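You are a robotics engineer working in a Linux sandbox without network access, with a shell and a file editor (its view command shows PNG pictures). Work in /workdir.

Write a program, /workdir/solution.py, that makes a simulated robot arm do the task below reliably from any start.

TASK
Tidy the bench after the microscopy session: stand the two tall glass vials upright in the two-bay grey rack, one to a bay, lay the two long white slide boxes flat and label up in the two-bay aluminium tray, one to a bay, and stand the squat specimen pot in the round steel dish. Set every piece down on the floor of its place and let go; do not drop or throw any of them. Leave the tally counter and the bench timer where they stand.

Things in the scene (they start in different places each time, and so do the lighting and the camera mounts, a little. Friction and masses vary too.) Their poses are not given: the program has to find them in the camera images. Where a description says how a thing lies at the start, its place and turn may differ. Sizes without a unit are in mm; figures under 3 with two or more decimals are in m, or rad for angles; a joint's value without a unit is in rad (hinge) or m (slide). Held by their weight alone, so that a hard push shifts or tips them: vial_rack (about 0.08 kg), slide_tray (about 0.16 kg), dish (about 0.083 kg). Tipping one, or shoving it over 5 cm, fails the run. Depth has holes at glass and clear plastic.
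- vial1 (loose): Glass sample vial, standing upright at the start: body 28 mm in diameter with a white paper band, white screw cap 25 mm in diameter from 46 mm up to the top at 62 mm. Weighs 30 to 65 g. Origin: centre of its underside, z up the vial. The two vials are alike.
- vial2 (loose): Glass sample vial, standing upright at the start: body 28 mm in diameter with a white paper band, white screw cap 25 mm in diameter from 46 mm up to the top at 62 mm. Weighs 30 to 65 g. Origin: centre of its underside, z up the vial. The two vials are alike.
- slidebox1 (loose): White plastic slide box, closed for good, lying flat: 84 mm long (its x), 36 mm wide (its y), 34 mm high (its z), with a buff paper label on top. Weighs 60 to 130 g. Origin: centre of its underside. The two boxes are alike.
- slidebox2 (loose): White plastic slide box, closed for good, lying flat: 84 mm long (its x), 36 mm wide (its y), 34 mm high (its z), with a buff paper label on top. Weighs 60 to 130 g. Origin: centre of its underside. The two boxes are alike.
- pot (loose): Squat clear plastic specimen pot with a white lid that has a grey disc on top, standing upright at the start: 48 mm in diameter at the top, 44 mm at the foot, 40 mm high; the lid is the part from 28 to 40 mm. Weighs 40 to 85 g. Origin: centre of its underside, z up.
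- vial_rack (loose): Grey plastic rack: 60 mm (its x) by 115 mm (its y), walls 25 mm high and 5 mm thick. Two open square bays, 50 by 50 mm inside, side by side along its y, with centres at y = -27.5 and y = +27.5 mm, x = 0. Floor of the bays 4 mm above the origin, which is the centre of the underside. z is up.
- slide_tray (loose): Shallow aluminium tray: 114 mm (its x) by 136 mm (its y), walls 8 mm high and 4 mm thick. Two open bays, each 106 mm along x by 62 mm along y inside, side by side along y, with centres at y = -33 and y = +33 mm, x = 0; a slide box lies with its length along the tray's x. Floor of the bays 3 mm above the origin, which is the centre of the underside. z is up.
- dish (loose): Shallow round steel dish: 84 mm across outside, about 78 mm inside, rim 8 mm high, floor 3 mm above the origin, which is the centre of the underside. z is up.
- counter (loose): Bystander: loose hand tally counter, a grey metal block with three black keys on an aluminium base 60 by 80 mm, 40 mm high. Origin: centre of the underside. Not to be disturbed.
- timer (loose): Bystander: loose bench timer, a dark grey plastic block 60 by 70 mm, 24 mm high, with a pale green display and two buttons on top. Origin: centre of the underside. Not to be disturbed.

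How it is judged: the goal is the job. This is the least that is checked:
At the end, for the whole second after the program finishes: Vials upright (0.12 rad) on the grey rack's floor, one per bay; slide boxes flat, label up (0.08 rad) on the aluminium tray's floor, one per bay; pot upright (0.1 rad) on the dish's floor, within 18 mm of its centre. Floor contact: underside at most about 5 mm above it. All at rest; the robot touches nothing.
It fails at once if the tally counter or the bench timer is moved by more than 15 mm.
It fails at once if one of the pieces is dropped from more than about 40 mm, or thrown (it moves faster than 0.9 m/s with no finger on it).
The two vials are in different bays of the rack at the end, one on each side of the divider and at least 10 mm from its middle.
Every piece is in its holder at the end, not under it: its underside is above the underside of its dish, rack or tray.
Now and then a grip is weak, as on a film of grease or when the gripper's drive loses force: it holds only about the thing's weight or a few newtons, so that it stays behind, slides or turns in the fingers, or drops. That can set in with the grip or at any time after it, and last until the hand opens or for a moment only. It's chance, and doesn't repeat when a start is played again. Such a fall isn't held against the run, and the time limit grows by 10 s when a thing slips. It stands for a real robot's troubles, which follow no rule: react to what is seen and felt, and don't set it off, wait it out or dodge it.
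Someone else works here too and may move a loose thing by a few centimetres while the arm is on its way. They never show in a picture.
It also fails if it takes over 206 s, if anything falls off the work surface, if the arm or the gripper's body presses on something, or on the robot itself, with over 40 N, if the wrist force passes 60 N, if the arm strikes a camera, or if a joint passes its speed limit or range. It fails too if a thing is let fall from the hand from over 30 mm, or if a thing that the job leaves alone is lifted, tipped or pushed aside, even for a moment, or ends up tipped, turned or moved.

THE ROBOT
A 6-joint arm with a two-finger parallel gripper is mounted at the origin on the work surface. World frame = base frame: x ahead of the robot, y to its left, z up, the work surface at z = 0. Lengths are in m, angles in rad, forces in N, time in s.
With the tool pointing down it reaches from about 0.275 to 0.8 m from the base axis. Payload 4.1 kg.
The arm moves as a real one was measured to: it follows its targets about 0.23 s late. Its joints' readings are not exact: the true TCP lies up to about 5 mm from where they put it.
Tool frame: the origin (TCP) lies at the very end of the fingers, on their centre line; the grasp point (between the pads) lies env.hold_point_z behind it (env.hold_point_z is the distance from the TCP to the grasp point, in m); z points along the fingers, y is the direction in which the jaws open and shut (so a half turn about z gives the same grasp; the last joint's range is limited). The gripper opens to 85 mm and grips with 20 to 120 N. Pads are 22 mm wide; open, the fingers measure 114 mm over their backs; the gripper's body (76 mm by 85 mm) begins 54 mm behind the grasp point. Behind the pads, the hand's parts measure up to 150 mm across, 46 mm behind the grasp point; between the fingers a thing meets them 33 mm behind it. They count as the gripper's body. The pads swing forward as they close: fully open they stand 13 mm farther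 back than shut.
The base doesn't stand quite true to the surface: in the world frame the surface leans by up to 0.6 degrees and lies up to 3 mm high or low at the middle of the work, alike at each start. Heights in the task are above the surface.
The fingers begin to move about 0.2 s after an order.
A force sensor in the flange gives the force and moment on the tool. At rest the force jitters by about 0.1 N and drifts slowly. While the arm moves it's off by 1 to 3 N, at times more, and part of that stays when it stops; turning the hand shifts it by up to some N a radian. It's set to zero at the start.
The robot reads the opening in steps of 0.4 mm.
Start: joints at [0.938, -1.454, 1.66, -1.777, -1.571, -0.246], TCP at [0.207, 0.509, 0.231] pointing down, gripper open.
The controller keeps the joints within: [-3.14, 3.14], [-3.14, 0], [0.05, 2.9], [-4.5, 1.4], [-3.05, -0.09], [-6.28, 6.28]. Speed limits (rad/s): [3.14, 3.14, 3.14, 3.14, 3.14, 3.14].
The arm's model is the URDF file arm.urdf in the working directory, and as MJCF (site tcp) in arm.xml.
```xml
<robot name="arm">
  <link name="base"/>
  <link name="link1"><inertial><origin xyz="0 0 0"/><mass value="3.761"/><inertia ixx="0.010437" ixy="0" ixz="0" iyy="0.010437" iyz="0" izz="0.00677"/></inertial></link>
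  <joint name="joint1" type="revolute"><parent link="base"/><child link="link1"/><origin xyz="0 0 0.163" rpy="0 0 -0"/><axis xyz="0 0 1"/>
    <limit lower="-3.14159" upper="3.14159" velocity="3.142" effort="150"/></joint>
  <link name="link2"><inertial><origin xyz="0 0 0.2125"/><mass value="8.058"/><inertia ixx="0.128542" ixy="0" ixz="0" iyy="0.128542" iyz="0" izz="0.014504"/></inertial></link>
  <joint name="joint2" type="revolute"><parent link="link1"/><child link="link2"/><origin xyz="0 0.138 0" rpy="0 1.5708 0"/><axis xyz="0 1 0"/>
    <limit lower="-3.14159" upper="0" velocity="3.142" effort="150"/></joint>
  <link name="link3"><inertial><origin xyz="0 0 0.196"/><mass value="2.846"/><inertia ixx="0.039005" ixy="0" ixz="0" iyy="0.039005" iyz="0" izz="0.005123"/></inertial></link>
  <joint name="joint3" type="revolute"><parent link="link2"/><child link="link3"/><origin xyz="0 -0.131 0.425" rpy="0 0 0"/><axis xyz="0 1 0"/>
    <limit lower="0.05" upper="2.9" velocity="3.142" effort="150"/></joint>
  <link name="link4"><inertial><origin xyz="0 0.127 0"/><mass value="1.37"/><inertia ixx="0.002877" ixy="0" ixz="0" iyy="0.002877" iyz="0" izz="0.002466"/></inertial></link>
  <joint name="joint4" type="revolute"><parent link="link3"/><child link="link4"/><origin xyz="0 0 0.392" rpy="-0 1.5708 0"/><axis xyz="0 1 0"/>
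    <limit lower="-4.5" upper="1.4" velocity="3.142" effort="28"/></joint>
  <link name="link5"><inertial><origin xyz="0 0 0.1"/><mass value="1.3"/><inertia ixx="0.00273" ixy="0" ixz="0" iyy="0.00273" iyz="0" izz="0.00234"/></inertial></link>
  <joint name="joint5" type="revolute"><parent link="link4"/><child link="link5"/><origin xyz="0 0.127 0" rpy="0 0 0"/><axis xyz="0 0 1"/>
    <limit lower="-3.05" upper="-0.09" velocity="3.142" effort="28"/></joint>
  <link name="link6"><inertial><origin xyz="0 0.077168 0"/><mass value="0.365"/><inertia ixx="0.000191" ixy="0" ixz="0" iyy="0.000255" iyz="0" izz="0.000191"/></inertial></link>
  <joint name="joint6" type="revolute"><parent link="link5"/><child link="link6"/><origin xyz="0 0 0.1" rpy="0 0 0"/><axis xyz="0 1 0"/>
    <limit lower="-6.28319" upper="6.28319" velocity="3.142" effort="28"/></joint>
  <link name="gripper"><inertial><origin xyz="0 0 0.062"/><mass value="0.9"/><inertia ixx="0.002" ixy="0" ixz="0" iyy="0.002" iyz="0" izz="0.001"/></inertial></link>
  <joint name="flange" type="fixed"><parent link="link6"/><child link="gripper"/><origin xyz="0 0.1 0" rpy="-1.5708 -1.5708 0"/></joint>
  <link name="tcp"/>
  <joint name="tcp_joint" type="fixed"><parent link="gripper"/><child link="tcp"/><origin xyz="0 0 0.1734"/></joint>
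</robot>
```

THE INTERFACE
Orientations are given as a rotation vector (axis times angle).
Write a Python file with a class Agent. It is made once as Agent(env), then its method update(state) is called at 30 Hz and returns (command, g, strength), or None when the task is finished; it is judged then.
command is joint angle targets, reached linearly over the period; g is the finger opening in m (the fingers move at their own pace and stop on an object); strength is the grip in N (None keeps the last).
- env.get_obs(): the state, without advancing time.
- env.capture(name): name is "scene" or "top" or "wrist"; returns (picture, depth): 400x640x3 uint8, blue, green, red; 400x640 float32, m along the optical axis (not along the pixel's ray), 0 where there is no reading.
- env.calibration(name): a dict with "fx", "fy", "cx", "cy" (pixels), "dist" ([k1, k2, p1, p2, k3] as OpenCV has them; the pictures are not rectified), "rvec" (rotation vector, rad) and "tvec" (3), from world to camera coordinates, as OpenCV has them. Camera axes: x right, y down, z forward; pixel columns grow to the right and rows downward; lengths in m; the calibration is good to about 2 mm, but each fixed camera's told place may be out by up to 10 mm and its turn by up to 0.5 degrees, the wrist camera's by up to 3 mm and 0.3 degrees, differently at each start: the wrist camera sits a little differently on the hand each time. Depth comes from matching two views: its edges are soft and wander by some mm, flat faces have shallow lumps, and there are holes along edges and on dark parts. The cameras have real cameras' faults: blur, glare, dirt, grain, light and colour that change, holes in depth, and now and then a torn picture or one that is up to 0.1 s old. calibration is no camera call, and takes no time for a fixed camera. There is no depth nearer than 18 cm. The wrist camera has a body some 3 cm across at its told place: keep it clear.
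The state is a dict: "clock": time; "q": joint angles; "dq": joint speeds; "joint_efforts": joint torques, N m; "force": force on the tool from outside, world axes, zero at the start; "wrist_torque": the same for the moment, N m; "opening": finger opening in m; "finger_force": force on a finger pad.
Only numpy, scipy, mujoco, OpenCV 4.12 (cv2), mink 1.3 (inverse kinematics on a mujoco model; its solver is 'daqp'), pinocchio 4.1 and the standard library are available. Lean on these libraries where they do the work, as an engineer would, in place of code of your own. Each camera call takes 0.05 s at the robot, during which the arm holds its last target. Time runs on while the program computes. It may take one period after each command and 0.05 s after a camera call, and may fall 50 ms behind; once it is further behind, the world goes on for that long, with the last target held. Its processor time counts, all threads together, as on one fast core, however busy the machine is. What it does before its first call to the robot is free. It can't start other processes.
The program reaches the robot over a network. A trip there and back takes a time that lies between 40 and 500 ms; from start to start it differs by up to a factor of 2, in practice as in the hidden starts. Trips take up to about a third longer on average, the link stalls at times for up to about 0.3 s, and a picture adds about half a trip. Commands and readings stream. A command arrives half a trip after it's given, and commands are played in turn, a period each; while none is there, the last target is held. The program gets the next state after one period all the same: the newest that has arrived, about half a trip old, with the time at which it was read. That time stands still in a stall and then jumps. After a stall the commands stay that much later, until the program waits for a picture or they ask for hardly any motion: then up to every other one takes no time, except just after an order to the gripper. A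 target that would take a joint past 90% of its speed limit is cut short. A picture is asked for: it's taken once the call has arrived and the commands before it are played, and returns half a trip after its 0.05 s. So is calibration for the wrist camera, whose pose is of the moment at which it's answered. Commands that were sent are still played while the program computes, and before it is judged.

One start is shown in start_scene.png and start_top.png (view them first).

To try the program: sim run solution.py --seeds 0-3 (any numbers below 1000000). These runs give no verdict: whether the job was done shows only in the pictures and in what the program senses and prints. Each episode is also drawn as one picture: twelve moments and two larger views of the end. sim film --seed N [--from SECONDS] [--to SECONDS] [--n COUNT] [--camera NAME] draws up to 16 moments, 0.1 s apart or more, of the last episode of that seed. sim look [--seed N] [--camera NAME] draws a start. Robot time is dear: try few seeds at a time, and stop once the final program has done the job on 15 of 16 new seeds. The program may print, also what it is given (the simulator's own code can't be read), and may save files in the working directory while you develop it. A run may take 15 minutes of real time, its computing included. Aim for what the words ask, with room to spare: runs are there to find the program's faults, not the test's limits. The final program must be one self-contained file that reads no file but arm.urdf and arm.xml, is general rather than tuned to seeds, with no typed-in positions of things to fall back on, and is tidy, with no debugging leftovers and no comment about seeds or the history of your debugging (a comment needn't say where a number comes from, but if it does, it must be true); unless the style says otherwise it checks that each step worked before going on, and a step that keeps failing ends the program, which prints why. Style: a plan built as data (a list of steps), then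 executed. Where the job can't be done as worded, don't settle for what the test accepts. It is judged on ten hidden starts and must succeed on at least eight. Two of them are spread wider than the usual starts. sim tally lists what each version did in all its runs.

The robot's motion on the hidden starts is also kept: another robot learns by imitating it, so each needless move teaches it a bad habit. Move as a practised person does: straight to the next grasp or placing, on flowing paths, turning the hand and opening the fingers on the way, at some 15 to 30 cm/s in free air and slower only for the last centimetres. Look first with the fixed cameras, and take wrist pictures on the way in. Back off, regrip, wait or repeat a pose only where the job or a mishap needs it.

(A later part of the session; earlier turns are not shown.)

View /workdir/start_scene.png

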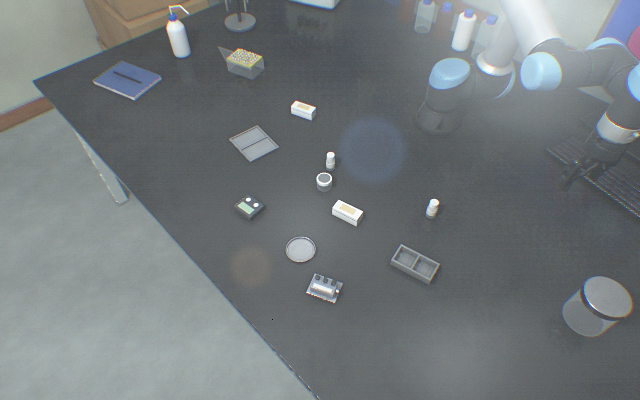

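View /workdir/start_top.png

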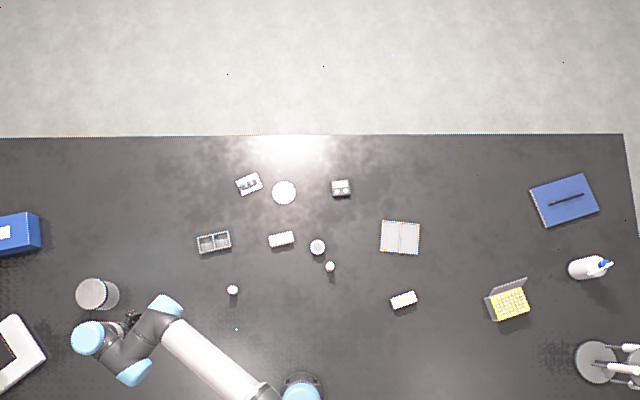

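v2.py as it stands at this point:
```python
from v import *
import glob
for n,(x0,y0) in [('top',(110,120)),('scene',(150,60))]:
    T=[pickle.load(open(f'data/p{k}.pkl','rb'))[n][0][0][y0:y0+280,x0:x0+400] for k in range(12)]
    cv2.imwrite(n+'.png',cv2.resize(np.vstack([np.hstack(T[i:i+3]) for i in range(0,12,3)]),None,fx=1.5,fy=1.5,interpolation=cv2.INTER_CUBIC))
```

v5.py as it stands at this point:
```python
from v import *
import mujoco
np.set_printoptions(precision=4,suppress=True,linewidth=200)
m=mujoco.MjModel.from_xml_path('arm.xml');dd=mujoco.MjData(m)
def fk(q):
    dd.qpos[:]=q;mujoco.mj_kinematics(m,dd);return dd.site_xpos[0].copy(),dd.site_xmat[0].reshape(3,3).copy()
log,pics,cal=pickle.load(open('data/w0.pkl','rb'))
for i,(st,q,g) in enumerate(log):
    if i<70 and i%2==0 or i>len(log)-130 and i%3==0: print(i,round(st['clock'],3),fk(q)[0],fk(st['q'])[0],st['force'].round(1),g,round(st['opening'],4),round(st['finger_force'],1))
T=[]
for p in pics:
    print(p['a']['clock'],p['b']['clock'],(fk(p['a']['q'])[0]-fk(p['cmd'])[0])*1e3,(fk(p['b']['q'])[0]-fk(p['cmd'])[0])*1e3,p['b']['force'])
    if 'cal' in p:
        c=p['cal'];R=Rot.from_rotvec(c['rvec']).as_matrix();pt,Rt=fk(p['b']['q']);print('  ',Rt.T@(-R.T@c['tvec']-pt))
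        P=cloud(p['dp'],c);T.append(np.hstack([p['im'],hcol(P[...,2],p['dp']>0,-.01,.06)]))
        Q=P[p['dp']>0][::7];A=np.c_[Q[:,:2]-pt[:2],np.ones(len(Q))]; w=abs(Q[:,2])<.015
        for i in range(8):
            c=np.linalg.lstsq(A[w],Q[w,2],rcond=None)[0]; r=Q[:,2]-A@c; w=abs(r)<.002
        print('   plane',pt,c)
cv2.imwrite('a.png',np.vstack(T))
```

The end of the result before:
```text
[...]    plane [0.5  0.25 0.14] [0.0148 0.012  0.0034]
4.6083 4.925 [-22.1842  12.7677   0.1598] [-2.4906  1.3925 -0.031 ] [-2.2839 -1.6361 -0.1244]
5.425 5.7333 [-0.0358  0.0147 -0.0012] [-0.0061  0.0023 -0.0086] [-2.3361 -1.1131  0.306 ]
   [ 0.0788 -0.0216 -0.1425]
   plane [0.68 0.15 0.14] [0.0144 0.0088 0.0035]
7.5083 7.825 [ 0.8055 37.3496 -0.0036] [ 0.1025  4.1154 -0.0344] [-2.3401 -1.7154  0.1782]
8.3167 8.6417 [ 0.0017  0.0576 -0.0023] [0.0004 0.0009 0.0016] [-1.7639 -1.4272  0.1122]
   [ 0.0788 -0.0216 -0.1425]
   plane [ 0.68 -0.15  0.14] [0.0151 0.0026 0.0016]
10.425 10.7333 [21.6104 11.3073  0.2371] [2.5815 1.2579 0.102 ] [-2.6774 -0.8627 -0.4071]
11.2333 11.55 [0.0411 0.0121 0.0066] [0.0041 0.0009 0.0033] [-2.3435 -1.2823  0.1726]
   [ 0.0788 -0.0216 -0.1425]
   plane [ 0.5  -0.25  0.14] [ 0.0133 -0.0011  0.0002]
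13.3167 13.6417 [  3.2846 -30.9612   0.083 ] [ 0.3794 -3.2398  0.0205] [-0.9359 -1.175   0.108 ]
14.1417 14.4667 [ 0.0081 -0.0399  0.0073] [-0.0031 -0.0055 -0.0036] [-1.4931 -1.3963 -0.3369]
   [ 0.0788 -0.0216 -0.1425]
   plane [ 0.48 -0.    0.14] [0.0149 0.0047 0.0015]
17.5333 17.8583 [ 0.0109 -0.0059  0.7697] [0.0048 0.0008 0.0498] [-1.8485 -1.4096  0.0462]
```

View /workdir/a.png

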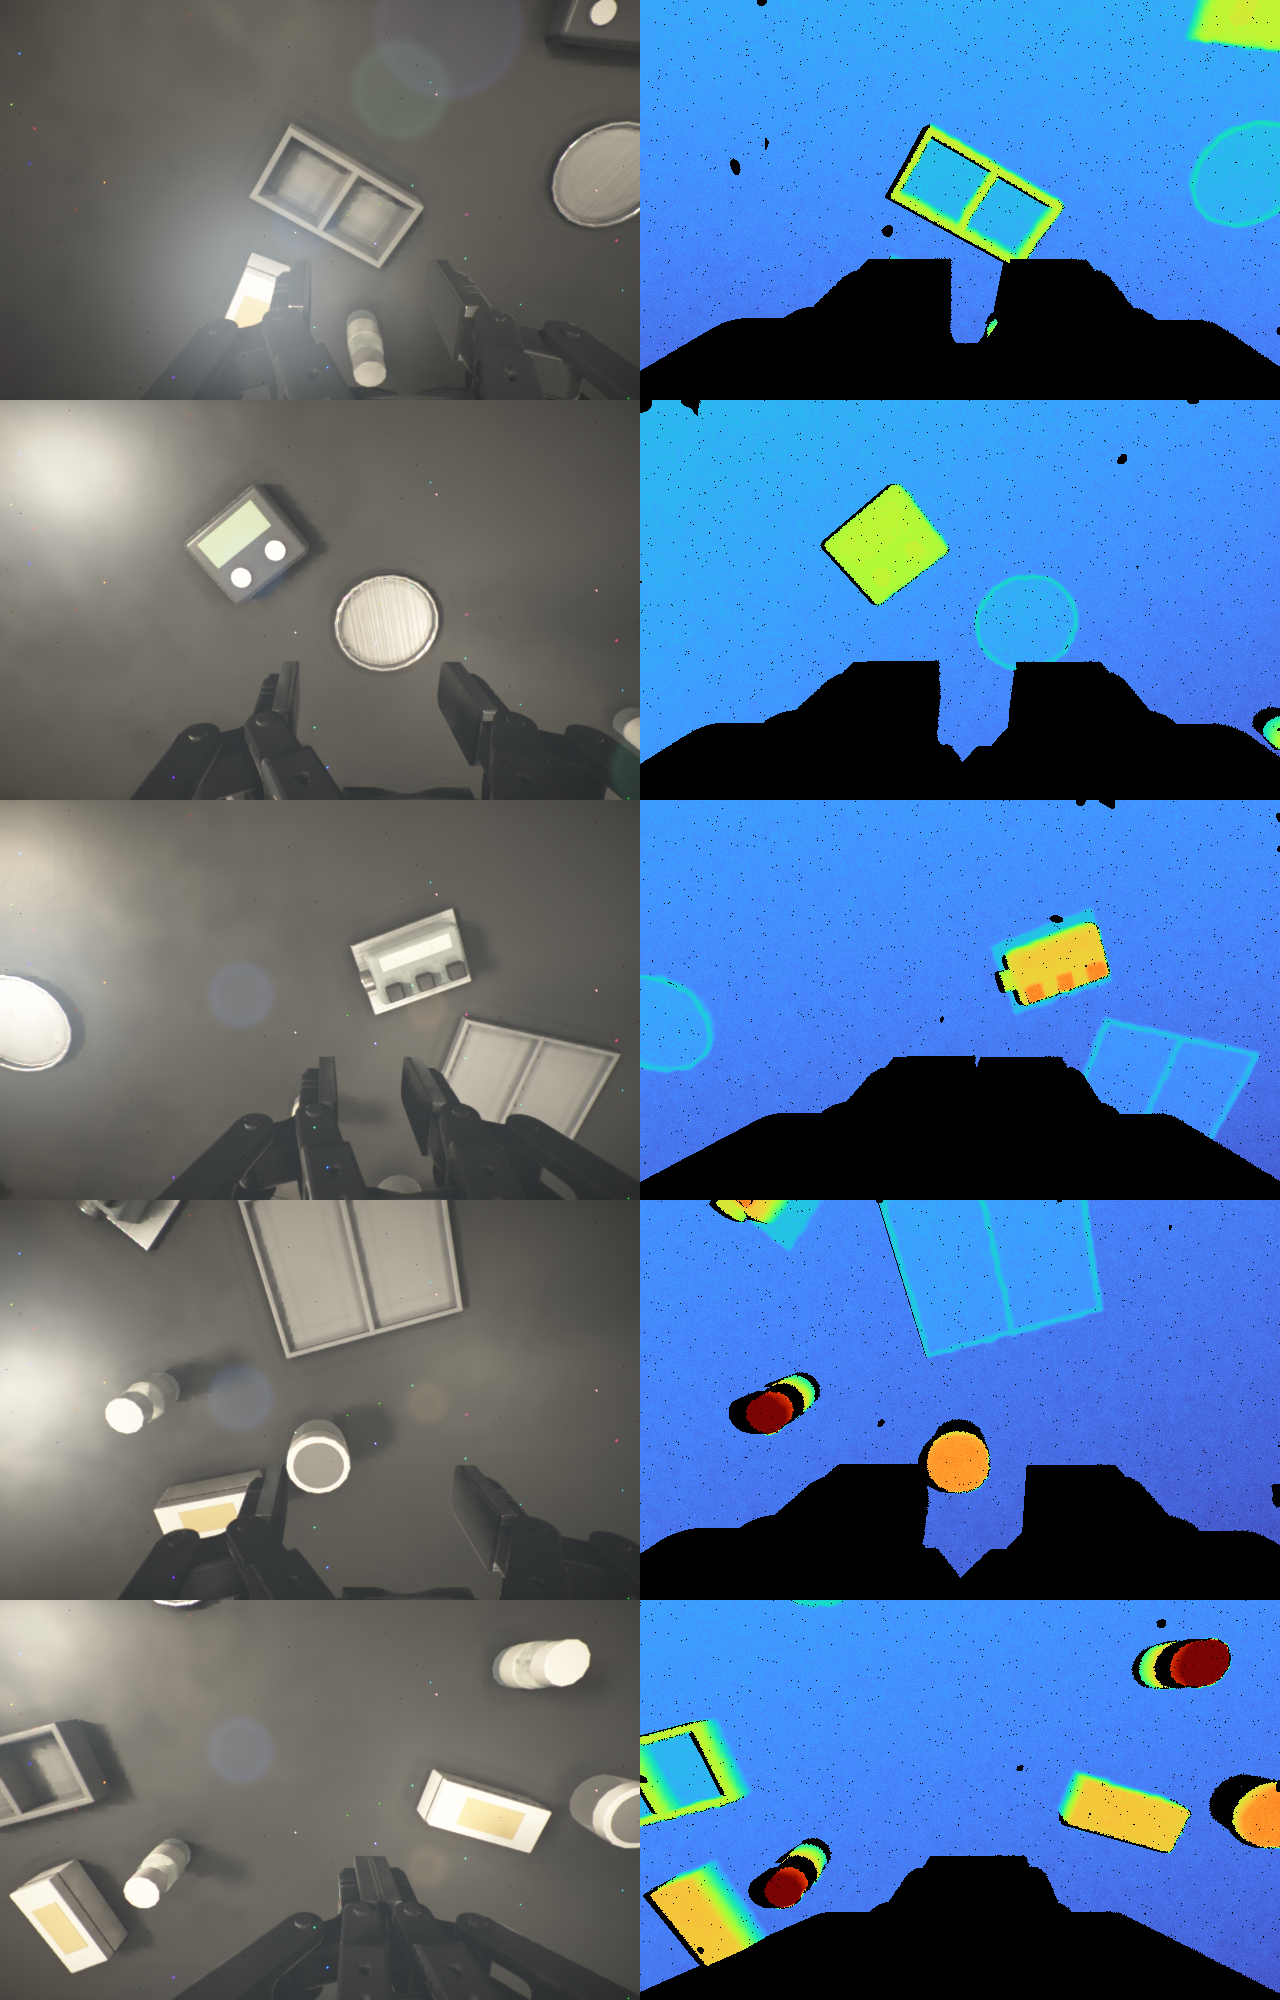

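```bash
cd /workdir; cat > p1_vision.py <<'E'
"""Tidy the bench: vials into the rack, slide boxes into the tray, the pot into the dish.

The fixed cameras give a rough map, from which the job is planned as a list of steps.
Each step takes a wrist picture on its way in, is checked by sight or touch, and on a
mishap the piece is found again and the rest of the job is planned anew.
Lengths are in m, angles in rad. "Height" is measured from the bench as the camera sees it.
"""
import itertools
from dataclasses import dataclass, replace
from functools import lru_cache

import cv2
import mink
import mujoco
import numpy as np
from scipy.ndimage import uniform_filter1d
from scipy.spatial.transform import Rotation, Slerp

cv2.setNumThreads(1)


# ---------------------------------------------------------------- the things

@dataclass(frozen=True)
class Patch:
    """A rectangle, or a disc, in a thing's own x-y plane."""
    length: float
    width: float
    x: float = 0.0
    y: float = 0.0
    disc: bool = False

    def distance(self, x, y):
        """Signed distance from the patch's edge, negative inside."""
        x, y = x - self.x, y - self.y
        if self.disc:
            return np.hypot(x, y) - self.length / 2
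        dx, dy = np.abs(x) - self.length / 2, np.abs(y) - self.width / 2
        return np.hypot(np.maximum(dx, 0), np.maximum(dy, 0)) + np.minimum(np.maximum(dx, dy), 0)

    def outline(self, count=48):
        """Points round the edge, and the outward normals there."""
        turn = (np.arange(count) + 0.5) * 2 * np.pi / count
        ray = np.c_[np.cos(turn), np.sin(turn)]
        normals = ray
        if not self.disc:
            ray = ray / np.abs(ray).max(axis=1, keepdims=True)
            normals = np.trunc(ray * 1.001)
        return ray * [self.length / 2, self.width / 2] + [self.x, self.y], normals


def disc(diameter):
    return Patch(diameter, diameter, disc=True)


@dataclass(frozen=True)
class Shape:
    """A kind of thing as seen from above."""
    name: str
    top: float              # height of the top face
    face: Patch             # outline of the top face
    foot: Patch             # the room it takes up
    bays: tuple = ()        # hollows in the top face
    marks: tuple = ()       # outlines printed on the top face
    floor: float = 0.0      # height of the bays' floor

    @property
    def round(self):
        return self.face.disc


VIAL = Shape("vial", 0.062, disc(0.025), disc(0.028))
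POT = Shape("pot", 0.040, disc(0.048), disc(0.048), marks=(disc(0.038),))
BOX = Shape("slide box", 0.034, Patch(0.084, 0.036), Patch(0.084, 0.036))
RACK = Shape("rack", 0.025, Patch(0.060, 0.115), Patch(0.060, 0.115), floor=0.004,
             bays=(Patch(0.050, 0.050, y=-0.0275), Patch(0.050, 0.050, y=0.0275)))
TRAY = Shape("tray", 0.008, Patch(0.114, 0.136), Patch(0.114, 0.136), floor=0.003,
             bays=(Patch(0.106, 0.062, y=-0.033), Patch(0.106, 0.062, y=0.033)))
DISH = Shape("dish", 0.008, disc(0.084), disc(0.084), floor=0.003, bays=(disc(0.078),))
COUNTER = Shape("counter", 0.035, Patch(0.042, 0.066), Patch(0.060, 0.086),
                marks=tuple(Patch(0.011, 0.011, x=0.0, y=y) for y in (-0.021, 0.0, 0.021)))
TIMER = Shape("timer", 0.024, Patch(0.060, 0.070), Patch(0.060, 0.070))

INVENTORY = (VIAL, VIAL, BOX, BOX, POT, RACK, TRAY, DISH, COUNTER, TIMER)
HOLDER_OF = {VIAL: RACK, BOX: TRAY, POT: DISH}


def turned(xy, yaw):
    c, s = np.cos(yaw), np.sin(yaw)
    return np.asarray(xy) @ np.array([[c, s], [-s, c]])


def wrapped(angle, period=2 * np.pi):
    return (angle + period / 2) % period - period / 2


@dataclass(eq=False)
class Thing:
    shape: Shape
    xy: np.ndarray
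    yaw: float = 0.0
    base: float = 0.0       # height of the underside
    score: float = 0.0      # how well the last picture matched

    def local(self, xy):
        return turned(xy - self.xy, -self.yaw)

    def distance(self, xy):
        """Signed distance of world points from the room this thing takes up."""
        p = self.local(xy)
        return self.shape.foot.distance(p[..., 0], p[..., 1])

    def outline(self):
        return self.xy + turned(self.shape.foot.outline()[0], self.yaw)

    def bay_centre(self, bay):
        patch = self.shape.bays[bay]
        return self.xy + turned([patch.x, patch.y], self.yaw)


# ---------------------------------------------------------------- seeing

COARSE, FINE = 0.003, 0.0015     # cell sizes for the fixed cameras and the wrist camera
REACH = (0.24, 0.88)             # distances from the base at which things are looked for


@dataclass(frozen=True)
class Grid:
    """Square cells on the bench; columns run along x and rows along y."""
    corner: np.ndarray
    cell: float
    size: tuple

    @classmethod
    def around(cls, centre, half, cell):
        n = np.ceil(np.broadcast_to(half, 2) / cell).astype(int)
        return cls(np.asarray(centre) - n * cell, cell, tuple(int(k) for k in 2 * n + 1))

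    def points(self):
        cols, rows = np.meshgrid(np.arange(self.size[0]), np.arange(self.size[1]))
        return self.corner + self.cell * np.dstack([cols, rows])

    def padded(self, cells):
        return Grid(self.corner - cells * self.cell, self.cell,
                    (self.size[0] + 2 * cells, self.size[1] + 2 * cells))


class Lens:
    """A camera's intrinsics, and the maps that rectify its pictures."""

    def __init__(self, cal):
        self.K = np.array([[cal["fx"], 0, cal["cx"]], [0, cal["fy"], cal["cy"]], [0, 0, 1]])
        self.maps = cv2.initUndistortRectifyMap(
            self.K, np.asarray(cal["dist"], float), None, self.K, (640, 400), cv2.CV_32FC1)
        u, v = np.meshgrid(np.arange(640), np.arange(400))
        self.rays = np.dstack([(u - cal["cx"]) / cal["fx"], (v - cal["cy"]) / cal["fy"],
                               np.ones(u.shape)]).astype(np.float32)


def camera_pose(cal):
    """Camera-to-world rotation and the camera's place."""
    rot = Rotation.from_rotvec(cal["rvec"]).as_matrix().T
    return rot, -rot @ cal["tvec"]


def edge_field(image, blur):
    """Gradient with its direction doubled, so that dark-to-light equals light-to-dark."""
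    image = cv2.GaussianBlur(image, (0, 0), blur)
    gx = cv2.Sobel(image, cv2.CV_32F, 1, 0, scale=1 / 8)
    gy = cv2.Sobel(image, cv2.CV_32F, 0, 1, scale=1 / 8)
    return gx * gx - gy * gy, 2 * gx * gy, gx * gx + gy * gy


@lru_cache(maxsize=None)
def template(shape, degrees, cell):
    """Weights for the channels of View.features, and the outline's weights on their own."""
    half = np.hypot(shape.face.length, 0 if shape.round else shape.face.width) / 2 + 0.012
    p = turned(Grid.around((0, 0), half, cell).points(), -np.radians(degrees))
    x, y = p[..., 0], p[..., 1]

    def cover(distance):
        return np.clip(0.5 - distance / cell, 0, 1).astype(np.float32)

    edge = shape.face.distance(x, y)
    for bay in shape.bays:
        edge = np.maximum(edge, -bay.distance(x, y))
    face = cover(edge)
    rim = cover(np.abs(edge - 0.007) - 0.004)
    drawing = face - sum(0.6 * cover(mark.distance(x, y)) for mark in shape.marks)
    cos2, sin2, strength = edge_field(drawing, 0.6)
    total = strength.sum()
    weights = np.dstack([cos2 / total, sin2 / total, face / face.sum() - rim / rim.sum()])
    return weights.astype(np.float32), strength / total


class View:
    """One picture with its depth, placed in the world and levelled to the bench."""

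    def __init__(self, shot, lens, rot, origin, close):
        picture, depth = shot
        self.K, self.rot, self.origin, self.close = lens.K, rot, origin, close
        self.cell = FINE if close else COARSE
        if close:
            picture = cv2.medianBlur(picture, 3)
        self.colour = cv2.remap(picture, *lens.maps, cv2.INTER_LINEAR, borderMode=cv2.BORDER_REPLICATE)
        self.grey = cv2.cvtColor(self.colour, cv2.COLOR_BGR2GRAY).astype(np.float32)
        depth = cv2.remap(cv2.medianBlur(depth, 3), *lens.maps, cv2.INTER_NEAREST)
        self.valid = depth > 0
        self.points = cv2.transform(lens.rays * depth[..., None], np.c_[rot, origin])
        self.plane = self._fit_bench()
        a, b, c = self.plane
        self.height = cv2.transform(self.points, np.array([[-a, -b, 1, -c]]))
        self.height[~self.valid] = -1
        self.clear = (~self._hidden_by_robot()).astype(np.float32)

    def _fit_bench(self):
        p = self.points[::5, ::5][self.valid[::5, ::5]].astype(float)
        p = p[(np.abs(p[:, 2]) < 0.03) & (np.abs(p[:, 1]) < 0.7) & (p[:, 0] > 0.1) & (p[:, 0] < 0.9)]
        if len(p) < 200:
            return np.zeros(3)
        terms = np.c_[p[:, :2], np.ones(len(p))]
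        plane = np.array([0, 0, np.percentile(p[:, 2], 35)])
        for band in (0.008, 0.004, 0.002, 0.0013, 0.0013) if self.close else (0.02, 0.012, 0.01):
            near = np.abs(p[:, 2] - terms @ plane) < band
            plane = np.linalg.lstsq(terms[near], p[near, 2], rcond=None)[0]
        return plane

    def _hidden_by_robot(self):
        if not self.close:
            return cv2.dilate(np.uint8(self.height > 0.09), np.ones((7, 7), np.uint8)) > 0
        # The hand is too near for depth: it is the large hole at the foot of the picture.
        holes = cv2.morphologyEx(np.uint8(~self.valid), cv2.MORPH_OPEN, np.ones((21, 21), np.uint8))
        _, labels = cv2.connectedComponents(holes)
        return cv2.dilate(np.uint8((labels == labels[-8, 320]) & (holes > 0)), np.ones((5, 5), np.uint8)) > 0

    def bench_z(self, xy):
        return float(self.plane @ [xy[0], xy[1], 1])

    def flatten(self, image, grid, height, border=0, mode=cv2.INTER_LINEAR):
        """Resample an image onto a grid that lies at the given height."""
        a, b, _ = self.plane
        corner = np.r_[grid.corner, self.bench_z(grid.corner) + height] - self.origin
        to_world = np.c_[[grid.cell, 0, a * grid.cell], [0, grid.cell, b * grid.cell], corner]
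        return cv2.warpPerspective(image, self.K @ self.rot.T @ to_world, grid.size,
                                   flags=mode | cv2.WARP_INVERSE_MAP, borderValue=border)

    def features(self, grid, top, use_depth):
        """Edge directions and "is at this height" on a grid at height top, and what of it is in sight."""
        seen = cv2.erode(np.uint8(self.flatten(self.clear, grid, top) > 0.99), np.ones((5, 5), np.uint8))
        cos2, sin2, strength = edge_field(self.flatten(self.grey, grid, top), 0.8)
        grain = np.median(strength[::3, ::3][seen[::3, ::3] > 0]) if seen[::3, ::3].any() else 0
        scale = seen / (strength + 6 * grain + 1.0)
        level = np.zeros_like(scale)
        if use_depth:
            height = self.flatten(self.height, grid, top, -1, cv2.INTER_NEAREST)
            spread = 0.003 + 0.05 * top if self.close else 0.005 + 0.15 * top
            level = np.exp(-0.5 * np.minimum(((height - top) / spread) ** 2, 50))
        return np.dstack([cos2 * scale, sin2 * scale, level]).astype(np.float32), seen.astype(np.float32)

    def match(self, shape, grid, angles, base=0.0):
        """Score from 0 to about 1 for the shape standing in each cell, a map per angle."""
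        use_depth = self.close or shape.top > 0.015
        pad = template(shape, 0, grid.cell)[0].shape[0] // 2
        features, seen = self.features(grid.padded(pad), base + shape.top, use_depth)
        scores = np.array([cv2.matchTemplate(features, template(shape, int(a) % 180, grid.cell)[0], cv2.TM_CCORR)
                           for a in angles])
        return scores * (0.55 if use_depth else 1.0), seen

    def find(self, shape, xy, radius, yaw=None, base=0.0, avoid=()):
        """The best match near xy and the share of its outline in sight; the score allows for that share."""
        if shape.round:
            angles = np.array([0])
        elif yaw is None:
            angles = np.arange(0, 180, 6)
        else:
            angles = 4 * (round(np.degrees(yaw) / 4) + np.arange(-7, 8))
        grid = Grid.around(xy, radius, self.cell)
        scores, seen = self.match(shape, grid, angles, base)
        cells = grid.points()
        allowed = np.linalg.norm(cells - xy, axis=2) <= radius
        for other in avoid:
            allowed &= other.distance(cells) > 0.004
        k, row, col = np.unravel_index(np.argmax(np.where(allowed, scores, -1)), scores.shape)
        outline = template(shape, int(angles[k]) % 180, self.cell)[1]
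        share = float((seen[row:row + len(outline), col:col + len(outline)] * outline).sum())
        place = cells[row, col] + self.cell * np.array([peak_offset(scores[k, row], col),
                                                        peak_offset(scores[k, :, col], row)])
        angle = np.interp(k + peak_offset(scores.max(axis=(1, 2)), k), np.arange(len(angles)), angles)
        return Thing(shape, place, np.radians(angle), base, scores[k, row, col] / max(share, 0.4)), share


def peak_offset(values, i):
    """Where a parabola through values[i] and its neighbours peaks, relative to i."""
    if not 0 < i < len(values) - 1:
        return 0.0
    left, mid, right = values[i - 1:i + 2]
    return float(np.clip((right - left) / (2 * max(2 * mid - left - right, 1e-6)), -0.5, 0.5))


def survey_angles(shape):
    return [0] if shape.round else list(range(0, 180, 6 if shape is TRAY else 10))


def survey(top, scene):
    """Find the whole inventory in the two fixed views. The scene view is shifted onto the top view."""
    grid = Grid.around((0.49, 0.0), (0.39, 0.6), COARSE)
    cells = grid.points()
    radius = np.linalg.norm(cells, axis=2)
    free = (radius > REACH[0]) & (radius < REACH[1])
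    best, yaws = {}, {}
    for shape, view in itertools.product(dict.fromkeys(INVENTORY), (top, scene)):
        scores, _ = view.match(shape, grid, survey_angles(shape))
        best[shape, view] = scores.max(axis=0)
        yaws[shape, view] = lambda row, col, s=scores, a=survey_angles(shape): np.radians(a[s[:, row, col].argmax()])

    margin = 12
    agreement = sum(cv2.matchTemplate(np.maximum(best[s, scene] - 0.25, 0) ** 2,
                                      (np.maximum(best[s, top] - 0.25, 0) ** 2 * free)[margin:-margin, margin:-margin],
                                      cv2.TM_CCORR) for s in dict.fromkeys(INVENTORY))
    shift = np.array(cv2.minMaxLoc(agreement)[3]) - margin
    scene.shift(-shift * COARSE)

    slack = cv2.getStructuringElement(cv2.MORPH_ELLIPSE, (7, 7))
    fused = {}
    for shape in dict.fromkeys(INVENTORY):
        a, b = best[shape, top], np.roll(best[shape, scene], -shift[::-1], axis=(0, 1))
        fused[shape] = np.maximum(a + 0.9 * cv2.dilate(b, slack), 0.95 * b + 0.9 * cv2.dilate(a, slack)) / 1.9

    things, wanted = [], list(INVENTORY)
    room = np.where(free, 1.0, -1.0)
    while wanted:
        options = {s: np.where(room > min(s.foot.length, s.foot.width) / 2 - 0.006, fused[s], -1)
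                   for s in dict.fromkeys(wanted)}
        shape = max(options, key=lambda s: options[s].max())
        row, col = np.unravel_index(options[shape].argmax(), room.shape)
        srow, scol = np.clip([row + shift[1], col + shift[0]], 0, np.array(room.shape) - 1)
        yaw = (yaws[shape, top](row, col) if best[shape, top][row, col] > 0.8 * best[shape, scene][srow, scol]
               else yaws[shape, scene](srow, scol))
        things.append(Thing(shape, cells[row, col].copy(), yaw, score=fused[shape][row, col]))
        room = np.minimum(room, things[-1].distance(cells))
        wanted.remove(shape)
    survey.debug = fused, room, shift
    return things
E
python - <<'E'
s=open('/workdir/p1_vision.py').read()
s=s.replace('''    def bench_z(self''','''    def shift(self, offset):
        """Move the view sideways in the world."""
        self.origin = self.origin + [*offset, 0]
        self.points[..., :2] += np.float32(offset)
        self.plane[2] -= self.plane[:2] @ offset

    def bench_z(self''')
open('/workdir/p1_vision.py','w').write(s)
E
cat > t1.py <<'E'
from p1_vision import *
import pickle,time,sys
def draw(v,things):
    im=v.colour.copy(); im=cv2.resize(im,None,fx=2,fy=2)
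    for t in things:
        o=t.xy+turned(t.shape.face.outline()[0],t.yaw); P=np.c_[o,np.full(len(o),v.bench_z(t.xy)+t.shape.top+t.base)]
        c=(P-v.origin)@v.rot@v.K.T; uv=(c[:,:2]/c[:,2:]*2+.5).round().astype(np.int32)
        cv2.polylines(im,[uv],True,(0,0,255),1); cv2.putText(im,f'{t.shape.name[:4]}{t.score:.2f}',tuple(int(x) for x in uv.max(0)),0,.45,(255,0,0),1)
    return im
if __name__=='__main__':
  T=[]
  for k in range(12):
    d=pickle.load(open(f'data/p{k}.pkl','rb'))
    t0=time.process_time()
    vs=[View(d[n][0],Lens(d[n+'_cal']),*camera_pose(d[n+'_cal']),False) for n in('top','scene')]
    th=survey(*vs); fused,room,shift=survey.debug
    print(k,round(time.process_time()-t0,2),shift,' '.join(f'{t.shape.name[:4]} {t.score:.2f}/{fused[t.shape][room>.01].max():.2f}' for t in sorted(th,key=lambda t:t.shape.name)))
    T.append(draw(vs[0],th)[270:670,300:960])
  cv2.imwrite('a.png',np.vstack([np.hstack(T[i:i+3]) for i in range(0,12,3)]))
E
python t1.py
```

View /workdir/a.png

```text
0 3.76 [-3  1] coun 0.67/0.24 dish 0.88/0.21 pot 0.88/0.23 rack 0.55/0.22 slid 0.87/0.28 slid 0.84/0.28 time 0.79/0.25 tray 0.68/0.36 vial 0.82/0.25 vial 0.75/0.25
1 3.65 [-3  4] coun 0.59/0.27 dish 0.85/0.29 pot 0.86/0.21 rack 0.52/0.19 slid 0.88/0.28 slid 0.88/0.28 time 0.83/0.23 tray 0.69/0.35 vial 0.77/0.17 vial 0.76/0.17
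2 3.69 [3 1] coun 0.68/0.28 dish 0.93/0.38 pot 0.87/0.24 rack 0.54/0.19 slid 0.92/0.36 slid 0.87/0.36 time 0.84/0.23 tray 0.81/0.40 vial 0.83/0.26 vial 0.80/0.26
3 3.73 [1 3] coun 0.67/0.24 dish 0.91/0.27 pot 0.89/0.20 rack 0.60/0.20 slid 0.89/0.33 slid 0.86/0.33 time 0.76/0.24 tray 0.78/0.39 vial 0.76/0.22 vial 0.76/0.22
4 3.71 [ 5 -5] coun 0.72/0.20 dish 0.91/0.23 pot 0.96/0.20 rack 0.53/0.21 slid 0.89/0.25 slid 0.89/0.25 time 0.83/0.24 tray 0.75/0.37 vial 0.85/0.19 vial 0.83/0.19
5 3.65 [5 3] coun 0.64/0.23 dish 0.84/0.21 pot 0.88/0.20 rack 0.52/0.18 slid 0.90/0.28 slid 0.89/0.28 time 0.71/0.21 tray 0.65/0.32 vial 0.78/0.19 vial 0.66/0.19
6 3.73 [-1  4] coun 0.67/0.30 dish 0.88/0.36 pot 0.91/0.26 rack 0.61/0.21 slid 0.94/0.37 slid 0.93/0.37 time 0.81/0.25 tray 0.84/0.41 vial 0.83/0.21 vial 0.80/0.21
7 3.77 [ 2 -1] coun 0.70/0.23 dish 0.84/0.21 pot 0.85/0.23 rack 0.57/0.21 slid 0.85/0.29 slid 0.80/0.29 time 0.82/0.21 tray 0.67/0.33 vial 0.79/0.17 vial 0.71/0.17
8 3.61 [4 2] coun 0.67/0.22 dish 0.94/0.26 pot 0.76/0.21 rack 0.54/0.23 slid 0.93/0.30 slid 0.86/0.30 time 0.78/0.27 tray 0.75/0.40 vial 0.85/0.24 vial 0.67/0.24
9 3.5 [-4  2] coun 0.63/0.24 dish 0.63/0.17 pot 0.72/0.16 rack 0.43/0.19 slid 0.82/0.28 slid 0.74/0.28 time 0.77/0.17 tray 0.57/0.27 vial 0.61/0.18 vial 0.59/0.18
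10 3.48 [3 3] coun 0.67/0.25 dish 0.90/0.19 pot 0.93/0.20 rack 0.57/0.22 slid 0.90/0.28 slid 0.89/0.28 time 0.80/0.23 tray 0.73/0.38 vial 0.88/0.21 vial 0.86/0.21
11 3.47 [ 3 -2] coun 0.62/0.21 dish 0.85/0.21 pot 0.79/0.22 rack 0.52/0.18 slid 0.85/0.26 slid 0.84/0.26 time 0.82/0.21 tray 0.67/0.33 vial 0.72/0.24 vial 0.55/0.24
```

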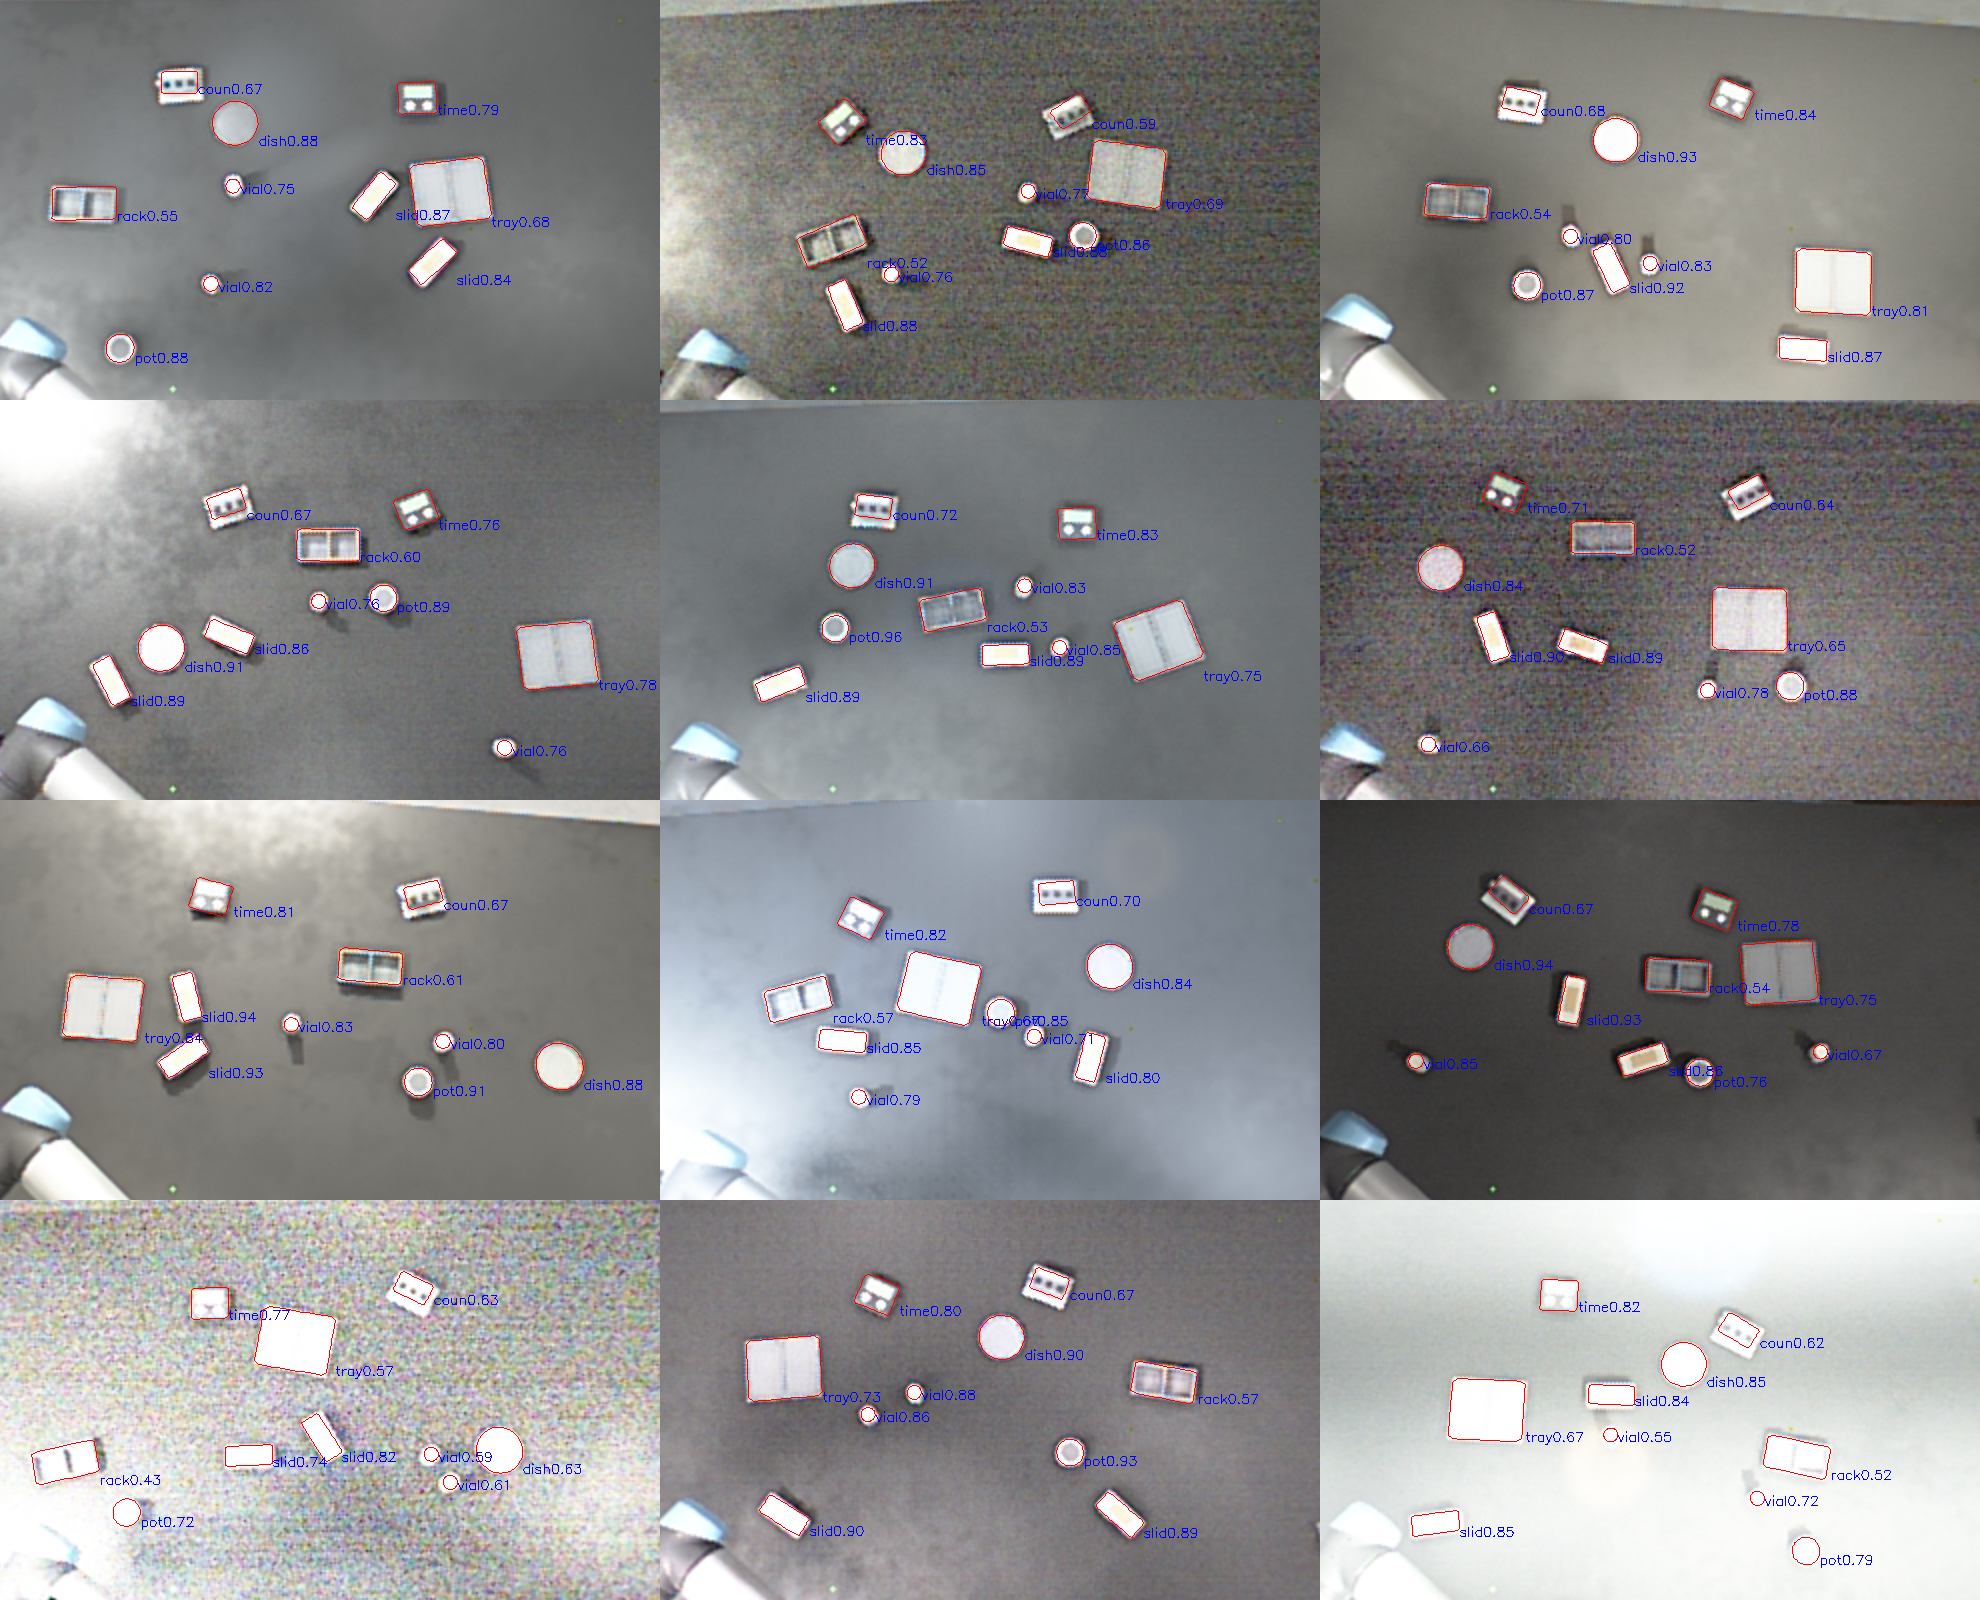

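```bash
cd /workdir; python - <<'E'
s=open('p1_vision.py').read()
s=s.replace('''        scores = np.array([cv2.matchTemplate(features, template(shape, int(a) % 180, grid.cell)[0], cv2.TM_CCORR)
                           for a in angles])
        return scores * (0.55 if use_depth else 1.0), seen
''','''        size = [fft.next_fast_len(n, real=True) for n in seen.shape]
        spectrum = fft.rfft2(features, size)
        scores = []
        for angle in angles:
            weights = template(shape, int(angle) % 180, grid.cell)[0][:len(features), ::-1, ::-1]
            product = spectrum * fft.fft(fft.rfft(weights, size[1]), size[0], axis=1)
            scores.append(fft.irfft2(product.sum(axis=0), size)[2 * pad:seen.shape[0], 2 * pad:seen.shape[1]])
        return np.array(scores) * (0.55 if use_depth else 1.0), seen
''')
s=s.replace("weights = np.dstack([cos2 / total","weights = np.array([cos2 / total").replace("[0].shape[0] // 2","[0].shape[1] // 2")
s=s.replace('''        level = np.zeros_like(scale)
''','''        channels = [cos2 * scale, sin2 * scale]
''').replace("            level = np.exp(-0.5 * np.minimum(((height - top) / spread) ** 2, 50))","            channels.append(np.exp(-0.5 * np.minimum(((height - top) / spread) ** 2, 30)))")
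s=s.replace("np.dstack([cos2 * scale, sin2 * scale, level]).astype(np.float32), seen.astype(np.float32)","np.array(channels, np.float32), seen")
s=s.replace("from scipy.ndimage","from scipy import fft\nfrom scipy.ndimage").replace("Rotation, Slerp","Rotation")
s=s.replace("x=0.0, y=y) for y","y=y) for y")
open('p1_vision.py','w').write(s)
E
python t1.py | cut -c1-120 | head -3
cat > t2.py <<'E'
from t1 import *
d=pickle.load(open('data/p1.pkl','rb'))
vs=[View(d[n][0],Lens(d[n+'_cal']),*camera_pose(d[n+'_cal']),False) for n in('top','scene')]
th=survey(*vs)
log,pics,cal=pickle.load(open('data/w0.pkl','rb'));L=Lens(cal);T=[]
for p in pics:
    if 'cal' not in p: continue
    t0=time.process_time();v=View((p['im'],p['dp']),L,*camera_pose(p['cal']),True);print('view',time.process_time()-t0);F=[]
    for t in th:
        if np.linalg.norm(t.xy-v.origin[:2])<.3:
            v.find(t.shape,t.xy,.06,t.yaw);t0=time.process_time()
            f,sh=v.find(t.shape,t.xy,.06,t.yaw);print('  ',t.shape.name,f.xy.round(4),((f.xy-t.xy)*1e3).round(),round(np.degrees(f.yaw),1),round(f.score,2),round(sh,2),round(time.process_time()-t0,3));F.append(f)
    T.append(draw(v,F))
cv2.imwrite('a.png',cv2.resize(np.vstack([np.hstack(T[i:i+2]) for i in (0,3)]),None,fx=.75,fy=.75,interpolation=cv2.INTER_AREA))
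E
python t2.py
```

View /workdir/a.png

```text
0 0.57 [-3  1] coun 0.67/0.24 dish 0.88/0.21 pot 0.88/0.23 rack 0.55/0.22 slid 0.87/0.28 slid 0.84/0.28 time 0.79/0.25 t
1 0.48 [-3  4] coun 0.59/0.27 dish 0.85/0.29 pot 0.86/0.21 rack 0.52/0.19 slid 0.88/0.28 slid 0.88/0.28 time 0.83/0.23 t
2 0.53 [3 1] coun 0.68/0.28 dish 0.93/0.38 pot 0.87/0.24 rack 0.54/0.19 slid 0.92/0.36 slid 0.87/0.36 time 0.84/0.23 tra
view 0.007256662999999941
   slide box [0.4332 0.2098] [ 51. -21.] 23.0 0.21 0.41 0.007
   dish [0.6502 0.1194] [-8.  5.] 0.0 0.79 0.66 0.002
   timer [0.6959 0.2286] [-25.   4.] 37.7 0.62 0.37 0.006
   vial [0.4464 0.1832] [19. 39.] 0.0 0.06 0.09 0.001
   rack [0.491  0.2537] [-8.  2.] 15.3 1.02 0.93 0.01
view 0.009958303999999973
   dish [0.6509 0.1186] [-7.  5.] 0.0 0.81 0.82 0.002
   timer [0.7165 0.2231] [-4. -2.] 37.2 0.88 1.0 0.006
   rack [0.5153 0.1963] [ 16. -56.] 46.0 0.01 0.11 0.009
view 0.009201824000000025
   slide box [ 0.4705 -0.0495] [-2. 53.] 88.0 0.0 0.0 0.006
   pot [ 0.5005 -0.171 ] [25. 30.] 0.0 0.0 0.0 0.001
   dish [0.6503 0.1154] [-8.  1.] 0.0 0.87 0.58 0.002
   vial [ 0.5755 -0.057 ] [17. 51.] 0.0 0.0 0.0 0.001
   tray [ 0.585  -0.2993] [-4. -2.] 166.8 0.82 0.55 0.013
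   counter [ 0.7021 -0.1981] [-7.  3.] 20.8 0.73 1.0 0.006
view 0.010090924000000001
   slide box [ 0.5312 -0.0892] [59. 13.] 100.0 0.07 0.99 0.006
   pot [ 0.4674 -0.2065] [-8. -6.] 0.0 1.13 0.87 0.002
   vial [ 0.5689 -0.1193] [ 10. -11.] 0.0 1.01 1.0 0.002
   tray [ 0.5833 -0.299 ] [-6. -2.] 166.7 0.8 0.67 0.013
   counter [ 0.6785 -0.2068] [-31.  -6.] 17.4 0.37 0.29 0.006
view 0.008803872999999962
   slide box [0.3732 0.2308] [-9. -0.] 23.1 1.11 0.74 0.007
   slide box [ 0.4662 -0.1019] [-6.  0.] 73.4 1.03 1.0 0.006
   pot [ 0.4696 -0.1963] [-5.  5.] 0.0 1.0 0.57 0.002
   dish [0.6434 0.1047] [-15.  -9.] 0.0 0.14 0.16 0.002
   timer [0.6745 0.1905] [-46. -34.] 16.0 0.0 0.0 0.006
   vial [ 0.5698 -0.1172] [11. -9.] 0.0 0.99 1.0 0.001
   vial [0.4211 0.1451] [-6.  1.] 0.0 1.0 1.0 0.001
   counter [ 0.703 -0.159] [-6. 42.] 4.0 0.0 0.0 0.006
   rack [0.49   0.2508] [-9. -1.] 15.2 0.96 0.49 0.008
```

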